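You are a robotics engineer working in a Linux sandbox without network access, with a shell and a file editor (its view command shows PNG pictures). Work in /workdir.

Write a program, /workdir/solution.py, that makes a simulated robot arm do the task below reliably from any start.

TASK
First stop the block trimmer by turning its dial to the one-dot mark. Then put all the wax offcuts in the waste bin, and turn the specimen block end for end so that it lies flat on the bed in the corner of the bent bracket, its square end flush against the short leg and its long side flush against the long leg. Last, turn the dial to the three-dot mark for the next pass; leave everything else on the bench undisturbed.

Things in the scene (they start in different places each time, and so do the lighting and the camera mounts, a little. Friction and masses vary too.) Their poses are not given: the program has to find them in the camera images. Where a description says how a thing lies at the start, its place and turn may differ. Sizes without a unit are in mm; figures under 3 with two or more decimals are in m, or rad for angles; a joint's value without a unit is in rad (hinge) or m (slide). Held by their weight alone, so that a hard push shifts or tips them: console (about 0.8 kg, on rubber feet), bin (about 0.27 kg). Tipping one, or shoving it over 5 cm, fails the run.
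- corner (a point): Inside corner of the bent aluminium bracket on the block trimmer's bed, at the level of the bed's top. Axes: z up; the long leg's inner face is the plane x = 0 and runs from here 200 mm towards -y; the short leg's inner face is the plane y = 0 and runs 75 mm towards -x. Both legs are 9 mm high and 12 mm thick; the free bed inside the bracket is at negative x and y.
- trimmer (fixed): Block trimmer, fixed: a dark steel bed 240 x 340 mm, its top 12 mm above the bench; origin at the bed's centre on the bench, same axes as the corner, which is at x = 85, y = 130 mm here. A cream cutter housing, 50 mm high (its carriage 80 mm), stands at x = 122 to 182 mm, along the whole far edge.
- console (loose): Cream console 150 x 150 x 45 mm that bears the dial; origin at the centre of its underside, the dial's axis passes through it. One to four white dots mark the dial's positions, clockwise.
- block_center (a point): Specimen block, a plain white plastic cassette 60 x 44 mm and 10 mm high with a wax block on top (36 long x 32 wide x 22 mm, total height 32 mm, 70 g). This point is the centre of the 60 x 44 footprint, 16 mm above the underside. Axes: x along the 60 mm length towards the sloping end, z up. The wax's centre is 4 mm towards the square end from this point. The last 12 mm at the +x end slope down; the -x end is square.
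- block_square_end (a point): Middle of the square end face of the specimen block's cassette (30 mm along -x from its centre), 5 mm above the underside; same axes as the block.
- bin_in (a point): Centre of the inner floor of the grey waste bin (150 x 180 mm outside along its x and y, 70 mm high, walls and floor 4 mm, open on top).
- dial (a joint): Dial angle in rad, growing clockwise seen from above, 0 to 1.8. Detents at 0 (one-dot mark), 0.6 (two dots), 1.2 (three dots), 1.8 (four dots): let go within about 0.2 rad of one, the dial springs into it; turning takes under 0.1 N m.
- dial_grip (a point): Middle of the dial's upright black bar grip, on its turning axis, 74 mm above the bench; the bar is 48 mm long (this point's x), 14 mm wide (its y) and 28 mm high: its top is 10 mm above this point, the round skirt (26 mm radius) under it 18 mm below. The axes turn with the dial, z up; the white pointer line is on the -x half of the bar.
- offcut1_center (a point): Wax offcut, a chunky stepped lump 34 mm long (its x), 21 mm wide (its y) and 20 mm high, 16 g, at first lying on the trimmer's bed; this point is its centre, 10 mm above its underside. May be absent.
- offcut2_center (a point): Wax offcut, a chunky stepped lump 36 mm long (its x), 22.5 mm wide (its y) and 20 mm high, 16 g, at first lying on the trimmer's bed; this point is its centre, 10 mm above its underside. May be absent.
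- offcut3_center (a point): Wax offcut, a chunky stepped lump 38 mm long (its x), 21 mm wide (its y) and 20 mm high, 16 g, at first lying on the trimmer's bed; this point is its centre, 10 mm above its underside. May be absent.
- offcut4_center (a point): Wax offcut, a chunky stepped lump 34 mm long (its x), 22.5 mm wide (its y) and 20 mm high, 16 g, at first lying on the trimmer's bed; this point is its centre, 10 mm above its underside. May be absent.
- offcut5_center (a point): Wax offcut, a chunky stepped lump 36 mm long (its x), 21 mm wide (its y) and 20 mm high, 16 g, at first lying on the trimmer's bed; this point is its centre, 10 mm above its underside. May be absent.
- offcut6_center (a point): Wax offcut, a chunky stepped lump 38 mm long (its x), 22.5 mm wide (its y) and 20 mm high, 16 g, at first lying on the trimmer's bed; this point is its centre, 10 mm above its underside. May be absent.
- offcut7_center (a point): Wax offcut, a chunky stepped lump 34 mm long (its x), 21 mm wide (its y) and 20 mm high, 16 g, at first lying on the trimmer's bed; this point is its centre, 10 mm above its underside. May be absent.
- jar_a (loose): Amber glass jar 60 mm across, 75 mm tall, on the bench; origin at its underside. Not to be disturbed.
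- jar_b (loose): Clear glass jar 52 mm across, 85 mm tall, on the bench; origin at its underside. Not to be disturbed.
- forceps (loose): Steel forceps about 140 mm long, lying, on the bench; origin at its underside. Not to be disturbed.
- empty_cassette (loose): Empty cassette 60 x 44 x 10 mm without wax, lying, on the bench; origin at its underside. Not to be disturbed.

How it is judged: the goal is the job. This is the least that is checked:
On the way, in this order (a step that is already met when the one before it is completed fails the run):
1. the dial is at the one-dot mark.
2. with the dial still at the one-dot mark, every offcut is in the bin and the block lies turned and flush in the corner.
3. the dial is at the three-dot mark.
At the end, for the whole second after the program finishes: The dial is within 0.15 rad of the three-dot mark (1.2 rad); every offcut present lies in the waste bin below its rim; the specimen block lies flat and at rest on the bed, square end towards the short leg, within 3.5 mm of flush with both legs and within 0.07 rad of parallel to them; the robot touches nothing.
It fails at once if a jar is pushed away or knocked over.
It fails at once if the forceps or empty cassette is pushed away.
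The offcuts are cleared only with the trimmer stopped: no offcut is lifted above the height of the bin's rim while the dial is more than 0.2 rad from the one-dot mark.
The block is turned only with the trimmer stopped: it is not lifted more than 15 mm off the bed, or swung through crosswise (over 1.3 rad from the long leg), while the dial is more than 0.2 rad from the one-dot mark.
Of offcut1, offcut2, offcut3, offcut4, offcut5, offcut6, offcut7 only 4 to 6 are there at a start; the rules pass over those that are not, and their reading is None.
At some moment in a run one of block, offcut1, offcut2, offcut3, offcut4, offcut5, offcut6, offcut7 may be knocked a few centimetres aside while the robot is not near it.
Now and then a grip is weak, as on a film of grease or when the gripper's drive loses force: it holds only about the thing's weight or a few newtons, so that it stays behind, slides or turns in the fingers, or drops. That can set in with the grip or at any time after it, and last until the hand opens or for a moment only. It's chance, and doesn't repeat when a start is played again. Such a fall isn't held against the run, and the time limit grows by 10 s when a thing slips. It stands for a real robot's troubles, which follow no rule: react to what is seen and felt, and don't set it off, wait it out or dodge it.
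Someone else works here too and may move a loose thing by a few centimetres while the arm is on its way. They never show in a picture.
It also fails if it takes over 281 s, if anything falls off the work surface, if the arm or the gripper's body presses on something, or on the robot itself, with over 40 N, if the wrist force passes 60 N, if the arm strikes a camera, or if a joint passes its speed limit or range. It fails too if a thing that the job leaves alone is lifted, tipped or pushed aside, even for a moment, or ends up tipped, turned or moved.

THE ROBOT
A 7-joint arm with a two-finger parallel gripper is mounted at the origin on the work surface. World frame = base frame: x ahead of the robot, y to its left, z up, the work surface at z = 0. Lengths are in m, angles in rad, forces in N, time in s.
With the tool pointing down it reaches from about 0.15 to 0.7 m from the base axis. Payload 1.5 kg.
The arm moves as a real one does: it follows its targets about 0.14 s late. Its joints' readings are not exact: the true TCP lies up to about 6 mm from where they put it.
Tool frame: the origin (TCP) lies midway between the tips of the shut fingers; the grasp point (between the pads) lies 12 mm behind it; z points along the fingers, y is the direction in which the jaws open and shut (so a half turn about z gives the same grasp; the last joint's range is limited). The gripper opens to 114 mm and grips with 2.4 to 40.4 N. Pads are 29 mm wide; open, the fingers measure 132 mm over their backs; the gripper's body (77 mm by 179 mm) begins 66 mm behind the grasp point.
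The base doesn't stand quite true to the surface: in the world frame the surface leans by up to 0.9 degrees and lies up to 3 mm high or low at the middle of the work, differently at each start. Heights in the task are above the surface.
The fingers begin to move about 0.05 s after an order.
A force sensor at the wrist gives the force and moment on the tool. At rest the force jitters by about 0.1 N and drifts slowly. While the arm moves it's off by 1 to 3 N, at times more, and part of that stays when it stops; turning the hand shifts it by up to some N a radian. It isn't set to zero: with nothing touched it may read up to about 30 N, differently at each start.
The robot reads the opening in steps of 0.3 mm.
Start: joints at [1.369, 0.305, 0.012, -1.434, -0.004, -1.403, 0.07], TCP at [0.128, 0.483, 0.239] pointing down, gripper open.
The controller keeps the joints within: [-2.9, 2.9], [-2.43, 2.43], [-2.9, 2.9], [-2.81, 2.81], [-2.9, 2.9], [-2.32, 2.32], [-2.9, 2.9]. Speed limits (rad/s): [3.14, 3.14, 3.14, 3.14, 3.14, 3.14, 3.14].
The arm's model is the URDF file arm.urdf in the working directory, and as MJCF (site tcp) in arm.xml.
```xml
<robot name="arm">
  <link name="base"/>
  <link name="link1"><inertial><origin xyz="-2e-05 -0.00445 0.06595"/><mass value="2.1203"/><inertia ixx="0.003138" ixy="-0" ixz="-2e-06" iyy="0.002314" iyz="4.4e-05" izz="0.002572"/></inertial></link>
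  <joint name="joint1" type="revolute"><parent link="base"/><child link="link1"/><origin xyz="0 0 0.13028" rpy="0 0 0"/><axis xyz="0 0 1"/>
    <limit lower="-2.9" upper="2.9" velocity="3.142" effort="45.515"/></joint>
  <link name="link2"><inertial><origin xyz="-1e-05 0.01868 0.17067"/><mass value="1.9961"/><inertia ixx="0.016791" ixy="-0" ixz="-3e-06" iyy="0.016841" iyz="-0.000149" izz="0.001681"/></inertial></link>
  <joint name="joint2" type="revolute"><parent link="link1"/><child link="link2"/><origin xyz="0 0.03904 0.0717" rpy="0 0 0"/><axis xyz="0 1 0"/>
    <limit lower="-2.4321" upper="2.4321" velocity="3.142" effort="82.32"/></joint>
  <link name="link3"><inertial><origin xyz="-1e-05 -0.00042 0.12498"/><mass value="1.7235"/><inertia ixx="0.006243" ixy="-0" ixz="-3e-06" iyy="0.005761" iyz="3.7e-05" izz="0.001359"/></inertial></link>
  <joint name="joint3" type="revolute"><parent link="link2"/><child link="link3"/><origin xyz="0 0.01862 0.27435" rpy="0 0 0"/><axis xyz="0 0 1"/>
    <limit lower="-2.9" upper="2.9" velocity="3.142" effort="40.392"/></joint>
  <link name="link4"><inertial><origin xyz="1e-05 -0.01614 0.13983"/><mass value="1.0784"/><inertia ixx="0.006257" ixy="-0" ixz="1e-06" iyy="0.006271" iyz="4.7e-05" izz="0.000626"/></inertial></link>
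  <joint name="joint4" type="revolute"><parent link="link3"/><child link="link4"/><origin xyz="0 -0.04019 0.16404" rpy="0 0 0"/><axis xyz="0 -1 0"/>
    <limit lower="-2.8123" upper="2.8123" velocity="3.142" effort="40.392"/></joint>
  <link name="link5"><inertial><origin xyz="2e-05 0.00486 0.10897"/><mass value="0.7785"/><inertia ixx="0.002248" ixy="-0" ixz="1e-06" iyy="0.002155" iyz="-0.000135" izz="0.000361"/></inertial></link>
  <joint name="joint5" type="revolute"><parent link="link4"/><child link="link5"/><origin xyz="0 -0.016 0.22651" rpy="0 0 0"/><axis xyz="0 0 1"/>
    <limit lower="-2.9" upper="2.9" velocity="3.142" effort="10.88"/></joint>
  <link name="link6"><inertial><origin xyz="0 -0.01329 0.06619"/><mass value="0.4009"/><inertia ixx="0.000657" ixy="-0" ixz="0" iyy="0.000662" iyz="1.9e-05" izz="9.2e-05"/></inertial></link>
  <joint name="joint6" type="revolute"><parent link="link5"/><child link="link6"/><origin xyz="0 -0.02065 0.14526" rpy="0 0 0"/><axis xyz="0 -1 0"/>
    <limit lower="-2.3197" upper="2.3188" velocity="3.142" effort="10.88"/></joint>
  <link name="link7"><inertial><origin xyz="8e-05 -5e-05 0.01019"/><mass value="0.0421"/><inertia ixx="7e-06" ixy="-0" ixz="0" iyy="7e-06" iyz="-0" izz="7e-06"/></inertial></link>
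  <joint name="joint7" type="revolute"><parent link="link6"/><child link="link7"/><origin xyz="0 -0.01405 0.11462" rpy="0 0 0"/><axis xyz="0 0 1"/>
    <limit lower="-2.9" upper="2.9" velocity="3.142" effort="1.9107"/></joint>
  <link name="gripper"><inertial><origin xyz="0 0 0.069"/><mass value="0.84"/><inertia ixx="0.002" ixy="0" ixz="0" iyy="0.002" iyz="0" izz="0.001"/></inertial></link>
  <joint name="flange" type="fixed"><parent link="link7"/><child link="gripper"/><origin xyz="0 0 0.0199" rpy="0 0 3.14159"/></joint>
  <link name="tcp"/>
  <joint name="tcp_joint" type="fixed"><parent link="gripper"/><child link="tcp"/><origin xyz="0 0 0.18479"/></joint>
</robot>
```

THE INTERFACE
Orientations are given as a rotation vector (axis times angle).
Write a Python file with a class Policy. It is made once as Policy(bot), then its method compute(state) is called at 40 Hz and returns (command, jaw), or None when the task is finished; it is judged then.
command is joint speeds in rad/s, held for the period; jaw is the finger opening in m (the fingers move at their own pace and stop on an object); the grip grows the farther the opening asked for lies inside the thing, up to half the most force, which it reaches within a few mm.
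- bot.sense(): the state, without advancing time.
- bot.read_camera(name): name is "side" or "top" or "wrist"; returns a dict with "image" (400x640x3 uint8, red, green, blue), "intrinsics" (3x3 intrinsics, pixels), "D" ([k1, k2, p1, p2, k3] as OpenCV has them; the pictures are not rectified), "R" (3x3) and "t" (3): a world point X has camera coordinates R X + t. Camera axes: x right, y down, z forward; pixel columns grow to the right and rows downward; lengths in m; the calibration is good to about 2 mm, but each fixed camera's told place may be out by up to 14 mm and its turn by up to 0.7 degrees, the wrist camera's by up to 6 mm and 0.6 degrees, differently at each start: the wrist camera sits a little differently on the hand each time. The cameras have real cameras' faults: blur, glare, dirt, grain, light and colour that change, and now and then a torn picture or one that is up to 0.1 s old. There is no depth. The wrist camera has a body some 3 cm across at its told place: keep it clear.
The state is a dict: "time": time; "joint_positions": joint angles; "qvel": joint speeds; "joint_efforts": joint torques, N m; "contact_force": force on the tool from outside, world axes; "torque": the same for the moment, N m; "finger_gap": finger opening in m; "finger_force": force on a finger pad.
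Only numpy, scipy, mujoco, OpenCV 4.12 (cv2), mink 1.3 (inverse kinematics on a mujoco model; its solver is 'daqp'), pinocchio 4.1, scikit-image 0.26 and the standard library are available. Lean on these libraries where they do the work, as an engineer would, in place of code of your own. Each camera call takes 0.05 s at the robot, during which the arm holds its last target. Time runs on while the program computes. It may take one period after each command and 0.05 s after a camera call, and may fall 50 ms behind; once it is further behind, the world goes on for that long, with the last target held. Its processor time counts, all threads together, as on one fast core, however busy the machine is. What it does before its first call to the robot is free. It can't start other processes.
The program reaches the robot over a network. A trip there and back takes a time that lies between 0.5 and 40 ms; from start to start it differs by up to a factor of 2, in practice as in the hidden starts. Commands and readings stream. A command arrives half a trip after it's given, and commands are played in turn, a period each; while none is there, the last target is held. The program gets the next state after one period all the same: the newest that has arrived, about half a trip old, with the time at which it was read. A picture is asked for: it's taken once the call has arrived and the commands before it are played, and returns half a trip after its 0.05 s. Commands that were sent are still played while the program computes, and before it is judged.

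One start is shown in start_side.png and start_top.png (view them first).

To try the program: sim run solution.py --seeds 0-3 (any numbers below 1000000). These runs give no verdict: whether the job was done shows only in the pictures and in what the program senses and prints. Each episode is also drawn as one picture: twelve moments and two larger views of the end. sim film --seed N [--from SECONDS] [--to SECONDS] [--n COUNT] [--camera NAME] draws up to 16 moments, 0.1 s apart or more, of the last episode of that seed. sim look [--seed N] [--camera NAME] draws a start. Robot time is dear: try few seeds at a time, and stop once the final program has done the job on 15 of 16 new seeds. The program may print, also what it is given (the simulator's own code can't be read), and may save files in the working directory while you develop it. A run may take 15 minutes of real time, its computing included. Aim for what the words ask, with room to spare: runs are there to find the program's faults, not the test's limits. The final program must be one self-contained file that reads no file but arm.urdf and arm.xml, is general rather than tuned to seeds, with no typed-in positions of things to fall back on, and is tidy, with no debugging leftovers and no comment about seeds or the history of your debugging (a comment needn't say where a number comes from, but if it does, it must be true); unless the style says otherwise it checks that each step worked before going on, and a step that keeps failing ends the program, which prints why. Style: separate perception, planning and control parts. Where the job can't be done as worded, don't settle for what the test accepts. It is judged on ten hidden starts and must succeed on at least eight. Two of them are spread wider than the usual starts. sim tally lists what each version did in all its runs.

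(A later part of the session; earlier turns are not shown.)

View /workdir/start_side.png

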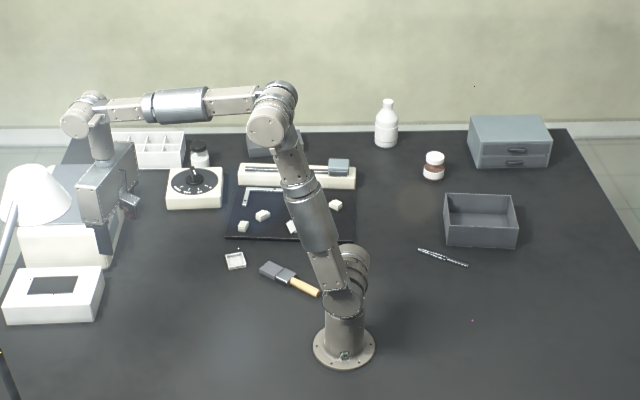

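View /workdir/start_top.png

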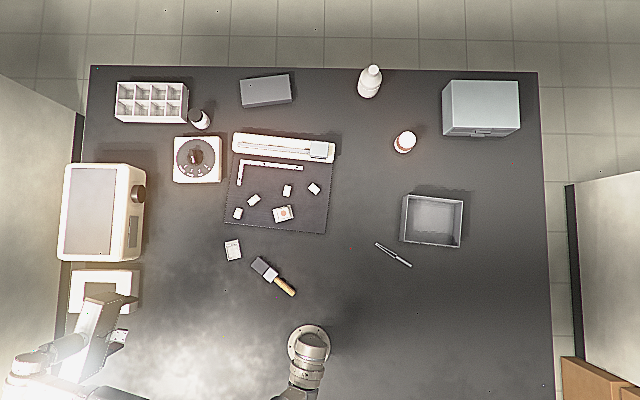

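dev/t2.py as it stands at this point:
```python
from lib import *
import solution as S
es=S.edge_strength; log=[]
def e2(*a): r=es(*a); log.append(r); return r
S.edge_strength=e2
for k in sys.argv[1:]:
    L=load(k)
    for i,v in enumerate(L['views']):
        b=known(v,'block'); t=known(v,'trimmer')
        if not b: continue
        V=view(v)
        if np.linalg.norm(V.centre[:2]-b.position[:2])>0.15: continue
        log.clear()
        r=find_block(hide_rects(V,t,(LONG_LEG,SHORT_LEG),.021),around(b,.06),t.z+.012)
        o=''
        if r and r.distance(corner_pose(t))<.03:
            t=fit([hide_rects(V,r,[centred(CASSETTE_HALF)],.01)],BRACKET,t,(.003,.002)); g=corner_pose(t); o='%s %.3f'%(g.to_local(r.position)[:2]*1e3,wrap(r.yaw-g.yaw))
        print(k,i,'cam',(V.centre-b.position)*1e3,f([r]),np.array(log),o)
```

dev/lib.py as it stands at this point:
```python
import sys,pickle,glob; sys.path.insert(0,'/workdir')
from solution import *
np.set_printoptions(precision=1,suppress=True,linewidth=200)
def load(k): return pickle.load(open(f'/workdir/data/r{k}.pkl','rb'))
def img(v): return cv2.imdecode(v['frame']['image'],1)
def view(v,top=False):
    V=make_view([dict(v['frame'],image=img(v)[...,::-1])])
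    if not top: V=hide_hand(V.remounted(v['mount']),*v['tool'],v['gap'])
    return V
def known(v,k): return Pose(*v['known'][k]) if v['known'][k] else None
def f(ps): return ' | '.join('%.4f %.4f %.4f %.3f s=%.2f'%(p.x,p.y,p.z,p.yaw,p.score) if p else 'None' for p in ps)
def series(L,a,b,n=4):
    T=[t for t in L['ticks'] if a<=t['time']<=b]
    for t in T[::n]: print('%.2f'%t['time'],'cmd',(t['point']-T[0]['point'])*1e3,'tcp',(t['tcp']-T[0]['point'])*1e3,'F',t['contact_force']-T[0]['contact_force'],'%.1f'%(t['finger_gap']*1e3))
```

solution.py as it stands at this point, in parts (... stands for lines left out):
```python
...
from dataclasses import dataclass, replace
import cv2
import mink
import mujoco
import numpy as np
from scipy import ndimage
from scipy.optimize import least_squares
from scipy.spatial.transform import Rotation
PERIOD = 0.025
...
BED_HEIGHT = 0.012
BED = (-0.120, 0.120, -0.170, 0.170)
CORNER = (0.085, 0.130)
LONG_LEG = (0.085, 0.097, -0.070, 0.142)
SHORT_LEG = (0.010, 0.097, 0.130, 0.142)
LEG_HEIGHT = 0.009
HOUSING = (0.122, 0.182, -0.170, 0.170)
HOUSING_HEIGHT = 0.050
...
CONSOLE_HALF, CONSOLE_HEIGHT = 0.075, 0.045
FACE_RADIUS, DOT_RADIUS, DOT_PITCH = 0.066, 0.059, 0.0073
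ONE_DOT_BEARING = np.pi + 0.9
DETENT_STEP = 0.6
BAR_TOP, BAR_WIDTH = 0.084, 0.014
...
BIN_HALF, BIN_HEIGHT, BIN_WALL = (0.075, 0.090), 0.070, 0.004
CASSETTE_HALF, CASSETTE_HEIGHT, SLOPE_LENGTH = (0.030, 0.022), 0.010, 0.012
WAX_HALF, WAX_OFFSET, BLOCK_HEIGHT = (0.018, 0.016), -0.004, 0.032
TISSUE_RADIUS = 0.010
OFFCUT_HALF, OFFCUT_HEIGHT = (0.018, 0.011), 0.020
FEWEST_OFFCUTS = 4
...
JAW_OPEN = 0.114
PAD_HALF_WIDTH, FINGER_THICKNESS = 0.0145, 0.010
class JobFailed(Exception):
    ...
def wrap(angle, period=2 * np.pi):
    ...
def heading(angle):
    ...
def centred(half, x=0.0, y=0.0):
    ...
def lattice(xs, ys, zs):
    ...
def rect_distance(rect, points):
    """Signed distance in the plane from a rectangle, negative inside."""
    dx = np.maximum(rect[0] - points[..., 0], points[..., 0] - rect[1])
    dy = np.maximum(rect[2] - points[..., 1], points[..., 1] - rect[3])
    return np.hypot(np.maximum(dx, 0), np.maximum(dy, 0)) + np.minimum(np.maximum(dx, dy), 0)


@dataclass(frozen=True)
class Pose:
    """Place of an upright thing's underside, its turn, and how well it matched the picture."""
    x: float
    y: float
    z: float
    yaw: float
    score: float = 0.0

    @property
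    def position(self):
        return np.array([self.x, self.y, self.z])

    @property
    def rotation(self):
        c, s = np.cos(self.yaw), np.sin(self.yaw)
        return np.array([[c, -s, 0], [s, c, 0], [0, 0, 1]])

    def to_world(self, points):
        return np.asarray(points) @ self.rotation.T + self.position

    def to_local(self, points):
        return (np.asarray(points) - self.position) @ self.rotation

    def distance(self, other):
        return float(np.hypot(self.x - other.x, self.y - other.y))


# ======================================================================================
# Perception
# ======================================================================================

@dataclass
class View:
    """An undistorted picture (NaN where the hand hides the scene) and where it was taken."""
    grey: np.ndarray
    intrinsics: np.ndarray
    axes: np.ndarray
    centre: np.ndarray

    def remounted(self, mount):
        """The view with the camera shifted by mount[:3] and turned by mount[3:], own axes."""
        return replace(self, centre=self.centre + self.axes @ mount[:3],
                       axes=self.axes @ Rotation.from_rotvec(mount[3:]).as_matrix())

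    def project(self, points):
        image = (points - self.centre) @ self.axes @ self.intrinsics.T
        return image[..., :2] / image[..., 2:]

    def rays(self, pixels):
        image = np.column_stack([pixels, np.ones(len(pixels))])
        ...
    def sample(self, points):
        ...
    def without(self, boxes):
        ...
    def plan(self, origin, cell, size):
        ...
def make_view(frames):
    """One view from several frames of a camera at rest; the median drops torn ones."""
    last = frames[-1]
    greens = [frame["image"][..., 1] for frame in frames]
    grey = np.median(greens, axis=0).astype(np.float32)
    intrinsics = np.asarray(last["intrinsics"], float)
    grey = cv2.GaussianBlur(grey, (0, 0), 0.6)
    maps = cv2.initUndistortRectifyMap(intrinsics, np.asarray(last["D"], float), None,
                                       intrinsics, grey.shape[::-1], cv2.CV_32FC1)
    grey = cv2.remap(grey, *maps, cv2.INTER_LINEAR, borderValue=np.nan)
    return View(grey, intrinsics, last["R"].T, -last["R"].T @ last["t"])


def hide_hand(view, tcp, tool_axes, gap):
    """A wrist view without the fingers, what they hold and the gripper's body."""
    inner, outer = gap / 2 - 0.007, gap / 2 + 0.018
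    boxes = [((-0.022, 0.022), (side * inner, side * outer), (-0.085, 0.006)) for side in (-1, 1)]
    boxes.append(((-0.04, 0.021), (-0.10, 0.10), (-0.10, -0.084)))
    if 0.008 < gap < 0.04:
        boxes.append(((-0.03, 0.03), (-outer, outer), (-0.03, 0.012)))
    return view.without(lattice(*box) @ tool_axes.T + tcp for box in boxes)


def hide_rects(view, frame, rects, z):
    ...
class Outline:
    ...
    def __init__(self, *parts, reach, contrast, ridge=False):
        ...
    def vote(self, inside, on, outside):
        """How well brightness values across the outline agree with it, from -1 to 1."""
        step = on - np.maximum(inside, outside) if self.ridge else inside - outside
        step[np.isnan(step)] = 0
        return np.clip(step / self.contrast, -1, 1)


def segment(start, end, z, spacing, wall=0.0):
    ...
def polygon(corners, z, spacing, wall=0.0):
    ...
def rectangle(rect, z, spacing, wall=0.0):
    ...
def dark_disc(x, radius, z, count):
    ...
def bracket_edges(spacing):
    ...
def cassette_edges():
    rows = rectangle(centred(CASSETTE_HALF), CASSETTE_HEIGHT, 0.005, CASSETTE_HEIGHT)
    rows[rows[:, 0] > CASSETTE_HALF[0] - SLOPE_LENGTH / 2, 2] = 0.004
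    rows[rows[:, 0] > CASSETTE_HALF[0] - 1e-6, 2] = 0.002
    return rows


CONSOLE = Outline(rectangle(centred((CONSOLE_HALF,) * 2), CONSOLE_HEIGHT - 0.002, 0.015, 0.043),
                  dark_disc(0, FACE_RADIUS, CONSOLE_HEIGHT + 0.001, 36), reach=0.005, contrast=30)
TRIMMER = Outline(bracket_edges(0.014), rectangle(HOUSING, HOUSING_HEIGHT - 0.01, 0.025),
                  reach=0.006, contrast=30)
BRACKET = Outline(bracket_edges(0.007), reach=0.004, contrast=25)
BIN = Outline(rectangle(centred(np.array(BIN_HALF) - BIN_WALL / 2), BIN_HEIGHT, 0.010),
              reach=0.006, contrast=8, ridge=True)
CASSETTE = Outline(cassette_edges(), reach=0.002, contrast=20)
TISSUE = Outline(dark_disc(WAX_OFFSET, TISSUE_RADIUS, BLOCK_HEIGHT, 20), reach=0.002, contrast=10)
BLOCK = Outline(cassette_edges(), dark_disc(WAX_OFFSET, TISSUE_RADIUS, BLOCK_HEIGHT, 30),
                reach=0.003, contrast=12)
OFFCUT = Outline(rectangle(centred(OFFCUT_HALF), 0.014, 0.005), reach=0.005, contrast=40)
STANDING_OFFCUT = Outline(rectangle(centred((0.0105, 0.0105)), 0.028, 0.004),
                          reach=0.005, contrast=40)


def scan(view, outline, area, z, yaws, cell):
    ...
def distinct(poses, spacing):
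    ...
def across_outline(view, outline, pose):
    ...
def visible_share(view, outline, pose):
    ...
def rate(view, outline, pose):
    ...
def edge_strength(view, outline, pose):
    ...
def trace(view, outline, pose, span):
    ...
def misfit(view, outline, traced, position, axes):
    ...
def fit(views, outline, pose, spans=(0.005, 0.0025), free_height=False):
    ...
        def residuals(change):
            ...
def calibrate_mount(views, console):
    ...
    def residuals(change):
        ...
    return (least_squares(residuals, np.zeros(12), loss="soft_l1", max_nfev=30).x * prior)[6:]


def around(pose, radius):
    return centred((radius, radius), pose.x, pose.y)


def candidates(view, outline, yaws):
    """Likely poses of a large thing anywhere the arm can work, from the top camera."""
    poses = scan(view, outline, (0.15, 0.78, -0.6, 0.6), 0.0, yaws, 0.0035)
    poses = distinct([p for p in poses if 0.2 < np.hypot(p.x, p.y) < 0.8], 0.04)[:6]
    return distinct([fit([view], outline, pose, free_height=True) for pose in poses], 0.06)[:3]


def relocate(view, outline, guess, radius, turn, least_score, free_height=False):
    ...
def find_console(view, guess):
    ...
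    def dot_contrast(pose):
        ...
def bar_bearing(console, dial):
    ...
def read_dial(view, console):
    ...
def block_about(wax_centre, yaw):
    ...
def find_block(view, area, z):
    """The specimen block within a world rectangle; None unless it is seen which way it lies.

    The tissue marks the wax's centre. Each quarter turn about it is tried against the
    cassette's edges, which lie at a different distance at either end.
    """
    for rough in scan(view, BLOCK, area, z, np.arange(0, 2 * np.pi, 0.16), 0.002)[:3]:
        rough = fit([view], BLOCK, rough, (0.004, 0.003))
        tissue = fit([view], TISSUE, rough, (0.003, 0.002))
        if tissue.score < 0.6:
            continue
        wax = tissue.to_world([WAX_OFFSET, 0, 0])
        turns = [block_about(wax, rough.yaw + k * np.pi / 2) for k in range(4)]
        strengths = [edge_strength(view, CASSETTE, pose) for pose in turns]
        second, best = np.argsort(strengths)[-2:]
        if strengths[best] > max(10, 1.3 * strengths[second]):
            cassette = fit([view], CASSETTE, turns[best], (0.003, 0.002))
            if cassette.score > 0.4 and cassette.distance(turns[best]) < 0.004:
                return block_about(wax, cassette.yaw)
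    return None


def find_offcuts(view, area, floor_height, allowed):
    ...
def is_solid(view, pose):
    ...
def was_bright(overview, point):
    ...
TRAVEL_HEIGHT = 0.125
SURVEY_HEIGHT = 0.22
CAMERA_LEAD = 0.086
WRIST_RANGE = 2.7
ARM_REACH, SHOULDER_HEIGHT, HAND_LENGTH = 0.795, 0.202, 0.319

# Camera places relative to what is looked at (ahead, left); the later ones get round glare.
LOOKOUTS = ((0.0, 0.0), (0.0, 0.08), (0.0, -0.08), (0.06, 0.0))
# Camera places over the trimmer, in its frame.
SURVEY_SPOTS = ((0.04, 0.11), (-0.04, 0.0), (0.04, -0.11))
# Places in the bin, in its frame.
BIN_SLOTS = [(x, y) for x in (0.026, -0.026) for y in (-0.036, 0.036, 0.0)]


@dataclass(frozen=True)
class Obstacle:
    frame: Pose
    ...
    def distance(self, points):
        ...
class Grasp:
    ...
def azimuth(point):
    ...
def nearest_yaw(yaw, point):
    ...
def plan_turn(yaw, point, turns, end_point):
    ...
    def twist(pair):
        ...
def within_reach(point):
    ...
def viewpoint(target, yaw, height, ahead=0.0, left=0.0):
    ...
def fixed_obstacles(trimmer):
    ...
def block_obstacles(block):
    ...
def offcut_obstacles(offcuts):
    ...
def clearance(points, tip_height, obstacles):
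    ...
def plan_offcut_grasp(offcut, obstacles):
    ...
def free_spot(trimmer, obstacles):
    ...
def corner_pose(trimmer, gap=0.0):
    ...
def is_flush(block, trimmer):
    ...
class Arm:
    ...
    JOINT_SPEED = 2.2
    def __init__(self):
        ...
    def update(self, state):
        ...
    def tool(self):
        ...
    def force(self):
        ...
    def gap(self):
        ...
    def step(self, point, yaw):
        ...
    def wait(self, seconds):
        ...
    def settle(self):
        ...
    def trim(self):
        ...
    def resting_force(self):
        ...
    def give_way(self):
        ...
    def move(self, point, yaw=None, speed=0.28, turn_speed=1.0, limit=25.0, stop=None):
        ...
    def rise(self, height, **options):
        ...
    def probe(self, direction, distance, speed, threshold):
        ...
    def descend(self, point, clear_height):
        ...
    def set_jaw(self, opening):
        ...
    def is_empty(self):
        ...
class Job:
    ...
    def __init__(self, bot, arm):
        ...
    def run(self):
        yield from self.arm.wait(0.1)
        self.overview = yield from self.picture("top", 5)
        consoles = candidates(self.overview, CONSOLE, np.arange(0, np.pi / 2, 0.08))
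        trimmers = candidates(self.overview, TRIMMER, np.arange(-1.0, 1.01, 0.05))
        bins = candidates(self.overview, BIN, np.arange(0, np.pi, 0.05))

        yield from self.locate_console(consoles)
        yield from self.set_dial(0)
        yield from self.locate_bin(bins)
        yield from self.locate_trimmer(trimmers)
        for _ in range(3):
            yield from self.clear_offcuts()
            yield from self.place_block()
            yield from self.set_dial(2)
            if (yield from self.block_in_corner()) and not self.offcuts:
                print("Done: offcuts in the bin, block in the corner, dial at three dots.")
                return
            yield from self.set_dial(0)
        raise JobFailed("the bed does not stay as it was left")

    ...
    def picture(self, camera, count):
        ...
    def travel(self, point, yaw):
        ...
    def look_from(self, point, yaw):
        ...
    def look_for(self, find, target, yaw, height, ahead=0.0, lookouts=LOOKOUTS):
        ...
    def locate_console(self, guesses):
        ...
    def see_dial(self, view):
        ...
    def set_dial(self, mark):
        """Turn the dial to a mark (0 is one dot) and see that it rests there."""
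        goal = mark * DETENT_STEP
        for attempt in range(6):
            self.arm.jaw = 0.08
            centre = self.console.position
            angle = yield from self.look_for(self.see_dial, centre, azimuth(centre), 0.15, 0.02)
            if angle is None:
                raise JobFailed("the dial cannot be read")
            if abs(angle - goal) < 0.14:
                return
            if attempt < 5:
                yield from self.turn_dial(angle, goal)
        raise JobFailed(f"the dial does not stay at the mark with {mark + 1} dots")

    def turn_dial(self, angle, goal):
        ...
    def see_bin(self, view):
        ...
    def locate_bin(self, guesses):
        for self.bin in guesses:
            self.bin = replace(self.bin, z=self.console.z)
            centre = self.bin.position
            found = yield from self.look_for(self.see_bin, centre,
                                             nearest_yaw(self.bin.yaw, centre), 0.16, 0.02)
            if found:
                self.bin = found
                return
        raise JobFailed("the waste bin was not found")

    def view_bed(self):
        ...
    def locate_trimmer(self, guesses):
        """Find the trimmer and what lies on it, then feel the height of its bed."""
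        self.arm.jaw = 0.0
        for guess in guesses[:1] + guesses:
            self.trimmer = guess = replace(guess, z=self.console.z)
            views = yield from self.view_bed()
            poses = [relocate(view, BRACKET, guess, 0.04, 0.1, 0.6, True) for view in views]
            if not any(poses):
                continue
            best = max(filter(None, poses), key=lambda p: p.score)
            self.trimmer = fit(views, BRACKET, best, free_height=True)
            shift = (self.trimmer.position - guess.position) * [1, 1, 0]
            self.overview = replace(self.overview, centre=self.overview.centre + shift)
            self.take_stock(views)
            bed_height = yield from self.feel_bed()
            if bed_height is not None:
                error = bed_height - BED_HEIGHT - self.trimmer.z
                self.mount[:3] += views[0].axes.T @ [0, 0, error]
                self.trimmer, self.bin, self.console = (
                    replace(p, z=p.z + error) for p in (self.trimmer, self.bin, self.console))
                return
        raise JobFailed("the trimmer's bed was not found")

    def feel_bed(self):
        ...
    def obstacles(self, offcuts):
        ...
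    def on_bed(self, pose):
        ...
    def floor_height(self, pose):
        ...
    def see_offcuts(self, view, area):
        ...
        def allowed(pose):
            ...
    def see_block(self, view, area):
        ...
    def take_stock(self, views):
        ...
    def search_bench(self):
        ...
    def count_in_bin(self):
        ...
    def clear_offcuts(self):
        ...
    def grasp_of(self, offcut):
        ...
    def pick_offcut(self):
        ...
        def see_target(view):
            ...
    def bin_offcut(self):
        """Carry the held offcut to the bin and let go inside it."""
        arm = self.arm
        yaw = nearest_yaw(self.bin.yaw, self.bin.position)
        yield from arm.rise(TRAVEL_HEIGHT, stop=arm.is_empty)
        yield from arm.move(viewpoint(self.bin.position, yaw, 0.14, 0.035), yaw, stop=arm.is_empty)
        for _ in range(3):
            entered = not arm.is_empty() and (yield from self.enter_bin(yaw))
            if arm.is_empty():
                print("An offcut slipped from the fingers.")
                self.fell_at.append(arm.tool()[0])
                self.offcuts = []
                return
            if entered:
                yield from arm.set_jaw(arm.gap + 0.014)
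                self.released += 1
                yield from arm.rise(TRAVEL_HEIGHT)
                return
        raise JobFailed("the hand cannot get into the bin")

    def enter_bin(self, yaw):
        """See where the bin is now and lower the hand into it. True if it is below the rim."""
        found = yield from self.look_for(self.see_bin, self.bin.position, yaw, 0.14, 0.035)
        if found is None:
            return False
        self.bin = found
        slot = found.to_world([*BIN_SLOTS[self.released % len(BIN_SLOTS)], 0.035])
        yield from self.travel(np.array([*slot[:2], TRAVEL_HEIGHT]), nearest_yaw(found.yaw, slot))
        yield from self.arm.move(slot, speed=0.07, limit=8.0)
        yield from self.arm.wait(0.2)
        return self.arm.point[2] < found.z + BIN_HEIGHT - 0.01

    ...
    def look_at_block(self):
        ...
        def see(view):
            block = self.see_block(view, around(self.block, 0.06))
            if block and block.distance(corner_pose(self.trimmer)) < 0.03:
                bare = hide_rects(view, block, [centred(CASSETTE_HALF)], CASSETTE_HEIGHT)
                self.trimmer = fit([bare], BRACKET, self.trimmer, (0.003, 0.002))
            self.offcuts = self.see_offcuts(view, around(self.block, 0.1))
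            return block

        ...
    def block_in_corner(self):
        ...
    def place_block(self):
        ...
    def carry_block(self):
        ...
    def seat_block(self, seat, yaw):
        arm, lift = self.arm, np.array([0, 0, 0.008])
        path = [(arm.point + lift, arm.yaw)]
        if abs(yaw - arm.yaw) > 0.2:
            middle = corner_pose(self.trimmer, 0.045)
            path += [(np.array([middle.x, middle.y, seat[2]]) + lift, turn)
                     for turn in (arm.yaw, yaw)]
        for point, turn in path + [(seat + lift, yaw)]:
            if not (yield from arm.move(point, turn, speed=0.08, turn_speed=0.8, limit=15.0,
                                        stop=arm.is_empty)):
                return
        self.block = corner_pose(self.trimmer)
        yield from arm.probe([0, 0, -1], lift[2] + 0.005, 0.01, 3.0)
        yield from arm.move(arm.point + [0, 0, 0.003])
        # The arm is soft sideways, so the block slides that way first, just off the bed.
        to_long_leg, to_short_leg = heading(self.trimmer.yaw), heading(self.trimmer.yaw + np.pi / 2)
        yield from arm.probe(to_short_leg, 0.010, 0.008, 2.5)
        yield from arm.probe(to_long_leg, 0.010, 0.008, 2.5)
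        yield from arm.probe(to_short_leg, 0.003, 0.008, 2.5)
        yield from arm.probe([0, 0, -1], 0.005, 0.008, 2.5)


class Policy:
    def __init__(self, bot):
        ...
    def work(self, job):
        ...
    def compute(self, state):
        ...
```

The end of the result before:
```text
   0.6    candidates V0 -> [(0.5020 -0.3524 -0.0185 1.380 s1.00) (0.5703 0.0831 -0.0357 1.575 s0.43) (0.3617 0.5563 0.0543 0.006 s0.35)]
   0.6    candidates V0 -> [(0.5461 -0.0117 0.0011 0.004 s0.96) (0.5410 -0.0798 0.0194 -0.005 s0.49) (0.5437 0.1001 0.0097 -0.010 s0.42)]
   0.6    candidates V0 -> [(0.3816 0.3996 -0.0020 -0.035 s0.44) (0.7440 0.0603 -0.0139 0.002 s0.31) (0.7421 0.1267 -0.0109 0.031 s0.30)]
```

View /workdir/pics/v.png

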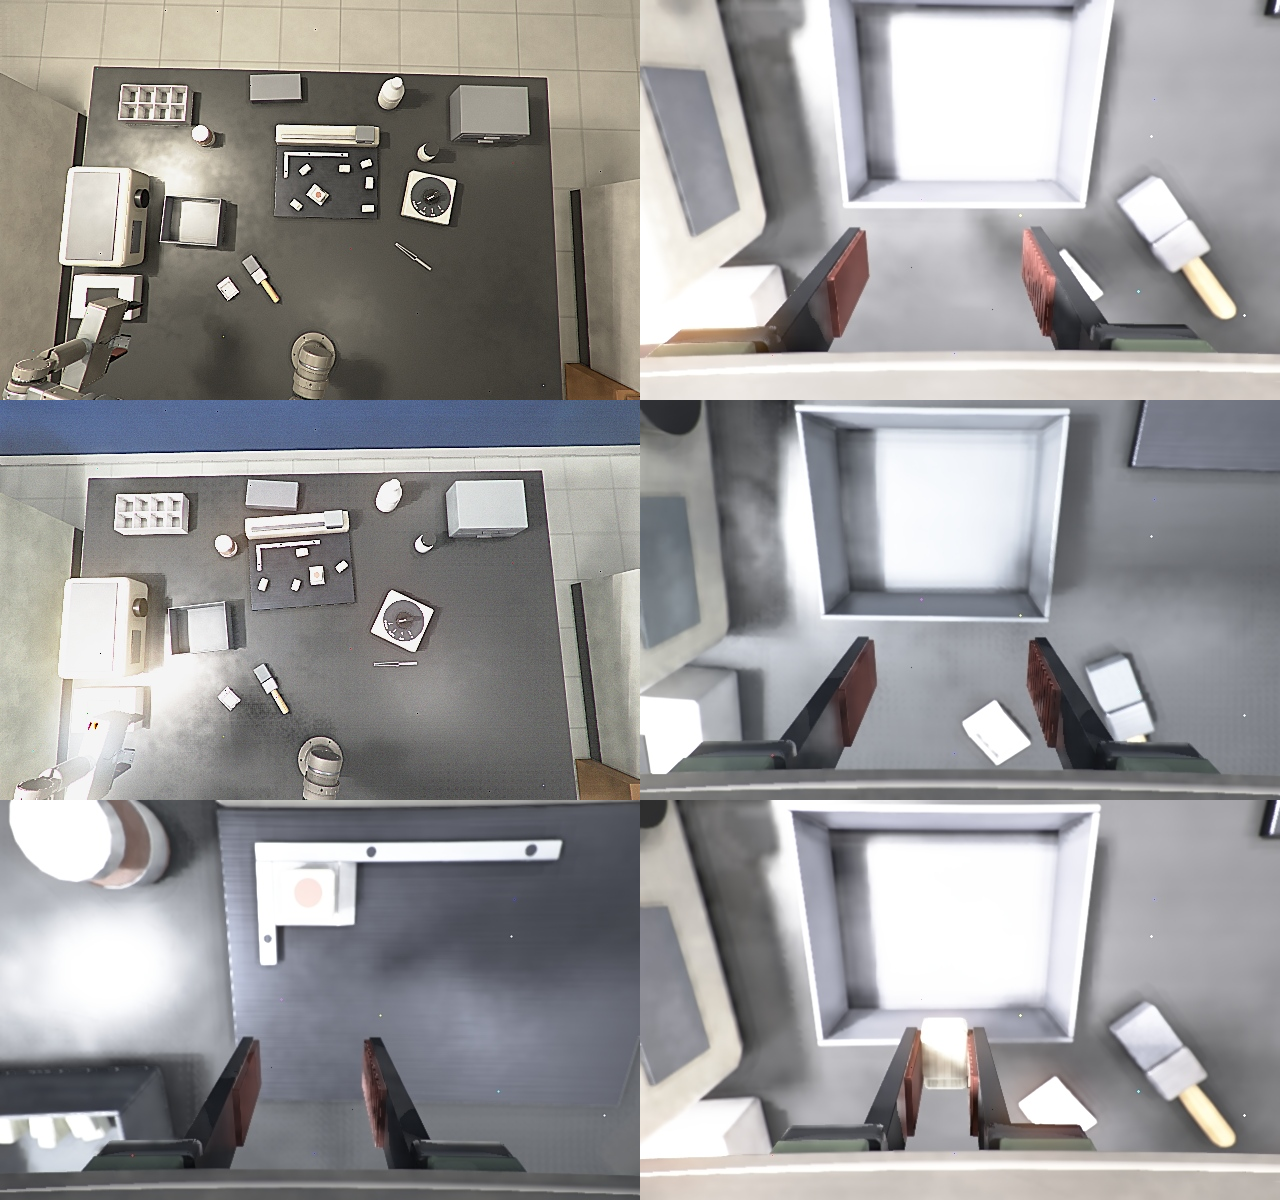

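```bash
cd /workdir; python - <<'E'
s=open('solution.py').read()
def rep(a,b):
    global s
    assert s.count(a)==1,a
    s=s.replace(a,b)
rep('''    """An undistorted picture (NaN where the hand hides the scene) and where it was taken."""
    grey: np.ndarray
''','''    """An undistorted picture (grey is NaN where the scene is hidden) and where it was taken."""
    grey: np.ndarray
    blue: np.ndarray
''')
rep('''    def project(self, points):''','''    def highlights(self):
        """The view with its highlights spread out, so that pink shows on overexposed white."""
        spread = self.blue / 2 - 30 * np.log((256 - self.blue) / 256)
        return replace(self, grey=np.where(np.isnan(self.grey), self.grey, spread))

    def project(self, points):''')
a=s.index("    last = frames[-1]"); b=s.index("def hide_hand")
s=s[:a]+'''    last = frames[-1]
    image = np.median([frame["image"] for frame in frames], axis=0).astype(np.float32)
    intrinsics = np.asarray(last["intrinsics"], float)
    maps = cv2.initUndistortRectifyMap(intrinsics, np.asarray(last["D"], float), None,
                                       intrinsics, image.shape[1::-1], cv2.CV_32FC1)
    green, blue = (cv2.remap(cv2.GaussianBlur(image[..., channel], (0, 0), 0.6), *maps,
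                             cv2.INTER_LINEAR, borderValue=np.nan) for channel in (1, 2))
    return View(green, blue, intrinsics, last["R"].T, -last["R"].T @ last["t"])


'''+s[b:]
rep('''    for rough in scan(view, BLOCK, area, z, np.arange(0, 2 * np.pi, 0.16), 0.002)[:3]:
        rough = fit([view], BLOCK, rough, (0.004, 0.003))
        tissue = fit([view], TISSUE, rough, (0.003, 0.002))
        if tissue.score < 0.6:''','''    spread = view.highlights()
    for rough in scan(spread, BLOCK, area, z, np.arange(0, 2 * np.pi, 0.16), 0.002)[:3]:
        rough = fit([spread], BLOCK, rough, (0.004, 0.003))
        tissue = fit([spread], TISSUE, rough, (0.003, 0.002))
        if tissue.score < 0.8:''')
rep("20), reach=0.002, contrast=10)","20), reach=0.002, contrast=15)")
rep("reach=0.003, contrast=12)","reach=0.003, contrast=15)")
rep("return np.clip(step / self.contrast, -1, 1)","return np.clip(step / self.contrast, -0.3 if self.ridge else -1, 1)")
rep("agree with it, from -1 to 1.","agree with it, at most 1.")
rep("LOOKOUTS = ((0.0, 0.0), (0.0, 0.08), (0.0, -0.08), (0.06, 0.0))","LOOKOUTS = ((0.0, 0.0), (0.01, 0.08), (0.01, -0.08), (0.04, -0.14), (0.04, 0.14))")
rep("SURVEY_SPOTS = ((0.04, 0.11), (-0.04, 0.0), (0.04, -0.11))","SURVEY_SPOTS = ((0.07, 0.11), (0.0, 0.0), (0.07, -0.11))")
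rep("azimuth(centre), 0.15, 0.02)","azimuth(centre), 0.15, 0.035)")
rep("centre), 0.16, 0.02)","centre), 0.19, 0.045)")
s=s.replace("0.14, 0.035)","*BIN_LOOKOUT)")
rep("# Places in the bin","# TCP height and camera lead for seeing the bin's whole rim with the hand over the bin.\nBIN_LOOKOUT = (0.155, 0.045)\n# Places in the bin")
rep("yield from arm.move(viewpoint(self.bin.position, yaw, *BIN_LOOKOUT), yaw, stop=arm.is_empty)","yield from arm.move(viewpoint(self.bin.position, yaw, *BIN_LOOKOUT), yaw, stop=arm.is_empty)")
rep('''            best = max(filter(None, poses), key=lambda p: p.score)
            self.trimmer = fit(views, BRACKET, best, free_height=True)
''','''            self.trimmer = max(filter(None, poses), key=lambda p: p.score)
''')
rep('''        yield from arm.probe(to_short_leg, 0.003, 0.008, 2.5)
        yield from arm.probe([0, 0, -1], 0.005, 0.008, 2.5)''','''        yield from arm.probe([0, 0, -1], 0.006, 0.008, 4.0)''')
rep('''                self.trimmer = fit([bare], BRACKET, self.trimmer, (0.003, 0.002))
''','''                trimmer = fit([bare], BRACKET, self.trimmer, (0.004, 0.002))
                if trimmer.score < 0.6:
                    return None
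                self.trimmer = trimmer
''')
rep('''        bins = candidates(self.overview, BIN, np.arange(0, np.pi, 0.05))
''','''        bins = candidates(self.overview, BIN, np.arange(0, np.pi, 0.05),
                          taken=consoles[:1] + trimmers[:1])
''')
rep("def candidates(view, outline, yaws):","def candidates(view, outline, yaws, taken=()):")
rep('''    poses = distinct([p for p in poses if 0.2 < np.hypot(p.x, p.y) < 0.8], 0.04)[:6]
''','''    poses = [pose for pose in poses if 0.2 < np.hypot(pose.x, pose.y) < 0.8
             and all(pose.distance(other) > 0.16 for other in taken)]
    poses = distinct(poses, 0.04)[:6]
''')
open('solution.py','w').write(s)
E
python dev/t2.py 104 879 775 941| cut -c1-150
cat > dev/t3.py <<'E'
from lib import *
L=load(104); t=known(L['views'][-1],'trimmer')
for i,v in enumerate(L['views']):
    if i in (8,9,10,11) or 25<i<32: print(i,f([find_block(hide_rects(view(v),t,(LONG_LEG,SHORT_LEG),.021),around(t,.18),t.z+.012)]))
E
python dev/t3.py
mkdir -p tops; for s in $(seq 60 99); do p=$(sim look --seed $s --camera top | cut -d' ' -f2); mv $p tops/$s.png; done
cat > dev/t4.py <<'E'
from lib import *
fr=load(104)['views'][0]['frame']
g=lambda ps:' '.join('(%.2f %.2f %.2f|%.2f)'%(p.x,p.y,wrap(p.yaw,np.pi),p.score) for p in ps[:2])
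for s in sys.argv[1:]:
    V=make_view([dict(fr,image=cv2.imread(s)[...,::-1])])
    c=candidates(V,CONSOLE,np.arange(0,np.pi/2,.08)); t=candidates(V,TRIMMER,np.arange(-1,1.01,.05)); b=candidates(V,BIN,np.arange(0,np.pi,.05),c[:1]+t[:1])
    print(s,'C',g(c),'T',g(t),'B',g(b))
E
ls tops/*.png | OMP_NUM_THREADS=1 xargs -n 10 -P4 python dev/t4.py
```

```text
104 11 cam [-23.5  75.4 271.9] 0.5165 0.0007 0.0171 0.924 s=0.00 [98.1 17.9 51.5  6.6] 
104 13 cam [ 83.4  35.6 271.9] 0.5171 0.0012 0.0171 0.956 s=0.00 [106.1   8.3  44.5  -2.9] 
104 15 cam [ 83.1 -94.9 272.6] None [26.1 13.6 20.3 49.5] 
104 27 cam [  0.  -34.7 367.5] 0.5170 0.0001 0.0171 0.944 s=0.00 [92.2  2.3 42.2 -6.9] 
104 28 cam [ 79.4  75.8 367.5] 0.5174 0.0017 0.0171 0.941 s=0.00 [105.8   5.6  52.3   0.4] 
104 29 cam [ -5.6  -6.4 272.6] 0.5166 -0.0003 0.0171 0.939 s=0.00 [94.6 -2.5 46.7 -7. ] 
104 30 cam [ -6.1  73.  272.5] 0.5165 0.0015 0.0171 0.927 s=0.00 [113.8  10.1  60.5   4.1] 
104 31 cam [ -5.3 -85.8 272.5] 0.5172 -0.0020 0.0171 0.949 s=0.00 [ 73.1 -11.9  34.1  -8.1] 
104 32 cam [ 54.2  -6.5 272.5] 0.5174 -0.0004 0.0171 0.948 s=0.00 [93.8  5.1 46.1  3.7] 
104 33 cam [ 78.9  78.5 367.4] 0.5172 0.0018 0.0171 0.943 s=0.00 [100.8   9.   49.2   1.1] 
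104 34 cam [ -0.6 -31.4 367.5] 0.5174 -0.0008 0.0171 0.936 s=0.00 [97.4 -1.8 49.3 -6.2] 
104 36 cam [ -5.4  -6.4 272.7] 0.5167 -0.0001 0.0171 0.938 s=0.00 [106.2  -7.1  56.1  -7.6] 
104 37 cam [ -6.1  73.3 272.5] 0.5167 0.0017 0.0171 0.929 s=0.00 [122.8   4.6  64.2   0.4] 
104 38 cam [ -5.2 -85.8 272.5] 0.5172 -0.0017 0.0171 0.951 s=0.00 [66.1 -5.5 28.  -8.8] 
104 39 cam [ 54.2  -6.5 272.5] 0.5174 0.0000 0.0171 0.950 s=0.00 [91.5  8.8 41.3  2.1] 
104 40 cam [ 79.2  75.1 367.4] 0.5172 0.0017 0.0171 0.947 s=0.00 [98.1  9.5 49.3  1.9] 
104 41 cam [ -0.3 -34.6 367.5] 0.5172 -0.0008 0.0171 0.938 s=0.00 [94.2 -0.  46.6 -6.5] 
104 43 cam [ -5.4  -6.4 272.7] 0.5164 -0.0001 0.0171 0.936 s=0.00 [96.2 -2.4 49.6 -6.1] 
104 44 cam [ -6.1  73.3 272.5] 0.5165 0.0017 0.0171 0.929 s=0.00 [117.9   7.4  62.1   1.6] 
104 45 cam [ -5.2 -85.7 272.5] 0.5172 -0.0021 0.0171 0.948 s=0.00 [73.6 -9.6 34.8 -7.4] 
104 46 cam [ 54.2  -6.5 272.6] 0.5173 0.0001 0.0171 0.950 s=0.00 [87.4 11.7 37.3  2.2] 
104 47 cam [ 79.3  75.1 367.4] 0.5173 0.0017 0.0171 0.945 s=0.00 [100.9   8.2  50.8   1.6] 
104 48 cam [ -0.2 -34.8 367.5] 0.5174 -0.0008 0.0171 0.939 s=0.00 [99.7 -3.  49.6 -7. ] 
104 50 cam [ -5.4  -6.4 272.7] 0.5165 -0.0001 0.0171 0.937 s=0.00 [102.1  -5.7  53.9  -7.2] 
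104 51 cam [ -6.1  73.3 272.5] 0.5168 0.0015 0.0171 0.930 s=0.00 [123.8   4.3  66.7   1.2] 
104 52 cam [ -5.2 -85.7 272.5] 0.5173 -0.0018 0.0171 0.949 s=0.00 [70.6 -8.9 31.9 -8.6] 
104 53 cam [ 54.2  -6.5 272.6] 0.5175 0.0002 0.0171 0.953 s=0.00 [95.9  7.6 42.5  1.7] 
104 54 cam [ 79.2  75.1 367.4] 0.5171 0.0017 0.0171 0.944 s=0.00 [96.1 10.9 47.7  1.9] 
104 55 cam [ -0.2 -34.7 367.5] 0.5173 -0.0008 0.0171 0.938 s=0.00 [97.7 -2.  48.9 -6.2] 
879 10 cam [-20.5  63.4 289.1] 0.5890 0.0026 0.0126 0.069 s=0.00 [99.8  1.3 61.1 -4.2] 
879 14 cam [ 29.2 -99.4 283.1] None [ 32.9  16.9   2.8 -10.5] 
879 15 cam [ 66.2 -56.  378.4] 0.5893 0.0034 0.0126 0.064 s=0.00 [ 81.   14.9  34.9 -14.5] 
879 16 cam [-20.   48.8 378.2] 0.5899 0.0027 0.0126 0.050 s=0.00 [113.7   9.1  63.8  -2.8] 
879 18 cam [ 29.3 -96.2 283.4] None [] 
879 20 cam [ 79.2  32.4 283.2] 0.5869 0.0038 0.0126 0.054 s=0.00 [143.3  -8.4  70.6 -20.6] 
879 23 cam [-17.9  46.9 378.4] 0.5899 0.0023 0.0126 0.054 s=0.00 [114.2  10.5  64.1  -3.9] 
879 24 cam [ 68.1 -57.9 378.4] 0.5896 0.0039 0.0126 0.064 s=0.00 [ 78.1  17.   30.9 -14.1] 
879 25 cam [  0.3  -2.7 283.4] 0.5894 0.0031 0.0126 0.057 s=0.00 [107.8   8.5  54.3 -10.1] 
879 26 cam [  0.4  -2.7 283.2] 0.6637 0.1602 0.0126 -1.520 s=0.00 [59.2 -0.1 27.7 -7.2] [0.5 0.1] -0.006
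879 27 cam [ -4.   75.6 283.2] 0.6634 0.1597 0.0126 -1.523 s=0.00 [62.   8.  35.1 -0.8] [0.4 0.2] -0.009
879 30 cam [  0.1  -3.  283.3] 0.6642 0.1605 0.0126 -1.515 s=0.00 [58.2  2.2 25.6 -6.7] [0.6 0.3] -0.001
775 10 cam [ -15.4 -129.6  282.5] None [45.  53.7 11.1 11.6] 
775 16 cam [-21.1  69.8 282.6] 0.5411 0.1164 0.0127 2.690 s=0.00 [98.2 12.8 43.1 -6.4] 
775 21 cam [ -4.8 -51.7 374.7] 0.5412 0.1170 0.0127 2.688 s=0.00 [116.4  -1.4  62.9  -4.6] 
775 22 cam [ 69.8  62.5 374.6] 0.5396 0.1160 0.0127 2.685 s=0.00 [106.   22.6  49.6   0.6] 
775 23 cam [  2.8  -2.5 279.8] 0.5407 0.1171 0.0127 2.685 s=0.00 [119.2   2.2  53.4  -9.2] 
775 24 cam [  3.2  -3.7 279.8] 0.6304 0.1728 0.0127 -1.528 s=0.00 [53.2  2.3 23.3 -0.4] [0.6 0.3] -0.004
775 27 cam [  2.3  -1.  279.7] 0.6305 0.1735 0.0127 -1.529 s=0.00 [54.4  1.7 24.9 -0.8] [0.7 0.3] -0.007
941 11 cam [  -7.3 -124.4  279.3] None [] 
941 15 cam [-25.4  98.7 279.2] 0.5115 0.1103 0.0150 0.772 s=0.00 [97.3 18.3 38.   1.1] 
941 17 cam [ 86.6 -36.4 276.8] None [42.7 32.5  5.3  2.2] 
941 20 cam [ -7.2 -31.  372.2] 0.5136 0.1110 0.0150 0.765 s=0.00 [105.9  18.3  46.2  -4.2] 
941 21 cam [ 69.4  81.  371.9] 0.5110 0.1113 0.0150 0.757 s=0.00 [113.7  16.8  49.6  -6.1] 
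941 22 cam [  1.1  -1.2 277.3] 0.5126 0.1108 0.0150 0.759 s=0.00 [102.4  18.   41.4  -5.7] 
941 23 cam [  1.   -1.2 277.1] 0.6010 0.1834 0.0150 -1.550 s=0.00 [59.4 -1.4 29.7 -3. ] [ 0.2 -0.2] -0.014
941 26 cam [  0.9  -1.7 277. ] 0.6014 0.1830 0.0150 -1.546 s=0.00 [57.6  2.4 29.  -0.5] [0.3 0. ] -0.010
8 0.5170 0.0019 0.0171 0.940 s=0.00
9 0.5167 -0.0002 0.0171 0.934 s=0.00
10 0.5175 -0.0017 0.0171 0.945 s=0.00
11 0.5165 0.0007 0.0171 0.924 s=0.00
26 0.5181 -0.0019 0.0171 0.954 s=0.00
27 0.5170 0.0002 0.0171 0.943 s=0.00
28 0.5174 0.0017 0.0171 0.943 s=0.00
29 0.5166 -0.0003 0.0171 0.939 s=0.00
30 0.5165 0.0015 0.0171 0.928 s=0.00
31 0.5172 -0.0021 0.0171 0.948 s=0.00
tops/70.png C (0.49 -0.35 1.41|1.00) (0.51 0.46 1.52|0.52) T (0.58 0.13 0.16|0.95) (0.56 0.22 0.16|0.58) B (0.51 0.44 -0.06|0.99) (0.76 0.23 0.15|0.32)
tops/71.png C (0.45 0.23 1.38|1.00) (0.51 -0.45 -0.03|0.41) T (0.59 -0.09 0.08|0.95) (0.60 -0.17 0.09|0.52) B (0.51 -0.43 -0.03|1.00) (0.46 -0.27 1.54|0.27)
tops/72.png C (0.50 -0.37 1.17|1.00) (0.59 -0.00 1.47|0.36) T (0.52 -0.06 -0.10|0.92) (0.53 0.01 -0.11|0.53) B (0.53 0.41 -0.07|0.96) (0.54 0.47 -0.05|0.29)
tops/73.png C (0.56 0.42 1.26|1.00) (0.68 0.11 0.17|0.45) T (0.63 0.01 0.17|0.96) (0.61 0.09 0.16|0.49) B (0.47 -0.40 -0.18|0.98) (0.76 0.10 0.18|0.46)
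tops/74.png C (0.43 0.39 0.09|1.00) (0.43 -0.40 0.25|0.55) T (0.60 0.02 0.07|0.94) (0.59 0.12 0.07|0.54) B (0.43 -0.38 0.25|1.00) (0.38 -0.23 -1.33|0.33)
tops/75.png C (0.42 -0.40 1.28|1.00) (0.49 0.47 0.22|0.47) T (0.59 -0.09 0.11|0.93) (0.59 -0.15 0.11|0.49) B (0.49 0.45 0.21|0.99) (0.63 0.46 0.21|0.27)
tops/76.png C (0.50 0.44 0.15|0.99) (0.59 0.20 0.09|0.43) T (0.53 0.13 0.09|0.94) (0.53 0.04 0.09|0.49) B (0.58 -0.27 -0.20|0.92) (0.59 -0.21 -0.22|0.47)
tops/77.png C (0.47 -0.37 1.15|1.00) (0.52 0.02 -0.04|0.39) T (0.50 -0.07 -0.05|0.96) (0.50 -0.13 -0.04|0.49) B (0.58 0.34 0.06|0.85) (0.70 -0.08 -0.05|0.30)
tops/78.png C (0.53 -0.41 1.38|0.91) (0.63 0.08 0.14|0.38) T (0.57 -0.02 0.14|0.94) (0.55 0.09 0.13|0.46) B (0.44 0.34 -0.09|0.57) (0.77 -0.07 0.06|0.27)
tops/79.png C (0.36 -0.42 1.08|1.00) (0.47 0.44 0.06|0.50) T (0.55 -0.02 -0.13|0.92) (0.56 0.09 -0.14|0.54) B (0.47 0.42 0.07|0.98) (0.71 0.19 1.41|0.23)
tops/90.png C (0.58 0.32 0.24|1.00) (0.56 -0.39 0.21|0.59) T (0.58 0.02 0.01|0.94) (0.72 0.07 0.04|0.61) B (0.57 -0.40 0.21|1.00) (0.76 0.03 0.02|0.30)
tops/91.png C (0.45 0.42 0.55|0.92) (0.43 -0.34 0.21|0.43) T (0.56 0.10 -0.02|0.91) (0.38 0.40 -1.01|0.49) B (0.44 -0.36 0.20|0.99) (0.29 -0.39 0.20|0.22)
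tops/92.png C (0.63 -0.20 1.27|1.00) (0.60 0.19 -0.01|0.42) T (0.58 0.10 -0.02|0.95) (0.58 0.24 -0.02|0.50) B (0.55 0.46 -0.11|0.97) (0.73 0.17 0.01|0.29)
tops/93.png C (0.56 0.44 0.00|1.00) (0.41 -0.34 0.26|0.53) T (0.59 0.03 -0.01|0.94) (0.61 -0.06 -0.07|0.43) B (0.41 -0.33 0.27|0.98) (0.78 0.02 -0.02|0.25)
tops/94.png C (0.55 0.31 1.40|1.00) (0.40 -0.35 0.15|0.58) T (0.49 -0.02 -0.14|0.93) (0.56 0.01 -0.18|0.56) B (0.40 -0.34 0.15|1.00) (0.70 0.02 -0.15|0.29)
tops/95.png C (0.56 0.43 0.36|1.00) (0.56 -0.32 0.00|0.57) T (0.53 0.02 -0.05|0.95) (0.52 -0.06 -0.05|0.47) B (0.57 -0.32 -0.01|0.86) (0.62 -0.48 -1.57|0.29)
tops/96.png C (0.62 -0.24 0.17|1.00) (0.57 0.17 0.02|0.48) T (0.54 0.08 0.02|0.93) (0.54 0.01 0.01|0.51) B (0.50 0.38 -0.14|0.58) (0.74 0.12 0.01|0.25)
tops/97.png C (0.57 -0.33 1.38|1.00) (0.62 0.13 0.18|0.43) T (0.57 0.06 0.18|0.93) (0.50 0.45 -0.12|0.58) B (0.51 0.46 -0.12|0.94) (0.52 0.52 -0.14|0.31)
tops/98.png C (0.56 0.35 0.07|1.00) (0.54 -0.05 1.51|0.42) T (0.59 0.04 -0.07|0.96) (0.60 0.13 -0.07|0.49) B (0.39 -0.43 1.33|0.52) (0.41 -0.35 1.34|0.44)
tops/99.png C (0.48 0.45 0.50|1.00) (0.43 -0.31 1.45|0.48) T (0.52 0.10 0.15|0.92) (0.51 0.18 0.14|0.54) B (0.43 -0.34 -0.12|1.00) (0.43 -0.28 -0.12|0.32)
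tops/80.png C (0.43 -0.28 0.42|1.00) (0.50 0.39 1.49|0.56) T (0.53 0.05 0.03|0.96) (0.52 0.15 0.03|0.53) B (0.50 0.38 -0.09|1.00) (0.50 0.21 1.49|0.27)
tops/81.png C (0.55 -0.43 1.35|1.00) (0.41 0.25 0.16|0.51) T (0.52 -0.10 0.09|0.93) (0.53 -0.20 0.10|0.46) B (0.41 0.27 0.16|1.00) (0.66 -0.02 0.09|0.28)
tops/82.png C (0.67 -0.21 1.31|1.00) (0.59 0.42 1.51|0.56) T (0.52 0.08 0.15|0.95) (0.50 0.18 0.14|0.62) B (0.58 0.40 -0.06|1.00) (0.59 0.48 -0.07|0.31)
tops/83.png C (0.56 -0.39 1.26|1.00) (0.54 0.07 -0.01|0.37) T (0.52 -0.02 -0.00|0.92) (0.49 0.29 0.09|0.54) B (0.50 0.33 0.08|1.00) (0.75 0.20 0.28|0.34)
tops/84.png C (0.39 0.43 0.45|0.96) (0.61 0.10 0.14|0.42) T (0.57 0.00 0.13|0.99) (0.58 -0.07 0.13|0.50) B (0.55 -0.31 -0.04|0.74) (0.72 0.11 -1.45|0.34)
tops/85.png C (0.52 -0.27 0.30|1.00) (0.50 0.46 0.06|0.52) T (0.57 0.11 0.03|0.95) (0.49 0.41 0.06|0.45) B (0.50 0.44 0.05|0.99) (0.38 0.06 0.04|0.41)
tops/86.png C (0.41 -0.35 1.49|0.98) (0.46 0.06 0.00|0.45) T (0.44 -0.00 -0.01|0.97) (0.44 0.09 -0.02|0.55) B (0.36 0.33 -0.08|0.63) (0.64 0.07 -0.01|0.41)
tops/87.png C (0.56 0.41 -0.04|1.00) (0.66 0.17 0.00|0.49) T (0.62 0.11 0.02|0.92) (0.61 0.21 -0.04|0.59) B (0.55 -0.25 -0.22|0.92) (0.57 -0.18 -0.23|0.52)
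tops/88.png C (0.46 -0.40 0.06|1.00) (0.41 0.42 0.12|0.50) T (0.52 0.07 0.08|0.93) (0.52 -0.00 0.09|0.52) B (0.41 0.40 0.11|0.98) (0.45 0.25 -1.48|0.29)
tops/89.png C (0.51 -0.24 -0.04|1.00) (0.62 0.15 1.42|0.44) T (0.55 0.07 -0.14|0.92) (0.54 -0.03 -0.11|0.44) B (0.60 0.38 0.23|0.89) (0.75 0.11 -0.14|0.27)
tops/60.png C (0.48 -0.36 1.43|1.00) (0.59 0.07 0.15|0.40) T (0.55 -0.02 0.16|0.94) (0.68 0.06 0.15|0.63) B (0.54 0.44 -0.23|1.00) (0.73 0.08 0.15|0.30)
tops/61.png C (0.36 0.46 0.29|1.00) (0.59 -0.21 0.08|0.44) T (0.49 0.11 0.08|0.96) (0.50 0.02 0.09|0.48) B (0.59 -0.23 0.07|1.00) (0.69 0.19 0.09|0.47)
tops/62.png C (0.48 0.44 0.15|1.00) (0.51 0.20 0.01|0.35) T (0.49 0.12 -0.03|0.97) (0.49 0.21 -0.05|0.58) B (0.51 -0.22 -0.20|0.98) (0.69 0.19 -0.04|0.29)
tops/63.png C (0.60 -0.15 0.26|1.00) (0.63 0.28 0.04|0.53) T (0.56 0.17 0.05|0.93) (0.55 0.26 0.04|0.59) B (0.44 0.47 0.05|1.00) (0.59 0.42 0.04|0.40)
tops/64.png C (0.53 0.36 0.12|1.00) (0.37 -0.29 0.08|0.53) T (0.58 -0.01 -0.01|0.81) (0.37 -0.37 0.10|0.51) B (0.38 -0.31 0.08|0.94) (0.38 -0.38 0.08|0.28)
tops/65.png C (0.57 0.43 1.33|0.95) (0.60 0.19 1.49|0.40) T (0.53 0.11 -0.08|0.98) (0.54 0.22 -0.13|0.61) B (0.60 -0.29 -0.23|0.99) (0.37 0.50 0.02|0.43)
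tops/66.png C (0.42 0.40 1.48|1.00) (0.64 0.14 0.07|0.37) T (0.60 0.08 0.06|0.94) (0.69 0.12 0.08|0.56) B (0.49 -0.26 0.05|0.96) (0.41 -0.26 0.01|0.32)
tops/67.png C (0.39 -0.23 0.19|1.00) (0.54 0.16 -0.04|0.40) T (0.53 0.11 -0.04|0.92) (0.54 0.40 -0.22|0.57) B (0.56 0.42 -0.23|1.00) (0.77 0.08 -0.04|0.37)
tops/68.png C (0.54 -0.40 0.11|1.00) (0.61 0.15 0.10|0.45) T (0.59 0.05 0.10|0.95) (0.59 0.13 0.11|0.63) B (0.60 0.35 0.19|1.00) (0.73 0.20 0.16|0.39)
tops/69.png C (0.46 -0.34 0.22|1.00) (0.58 0.34 0.13|0.47) T (0.55 0.00 0.09|0.98) (0.54 0.14 0.08|0.54) B (0.58 0.36 0.13|0.99) (0.75 -0.01 0.05|0.42)
```

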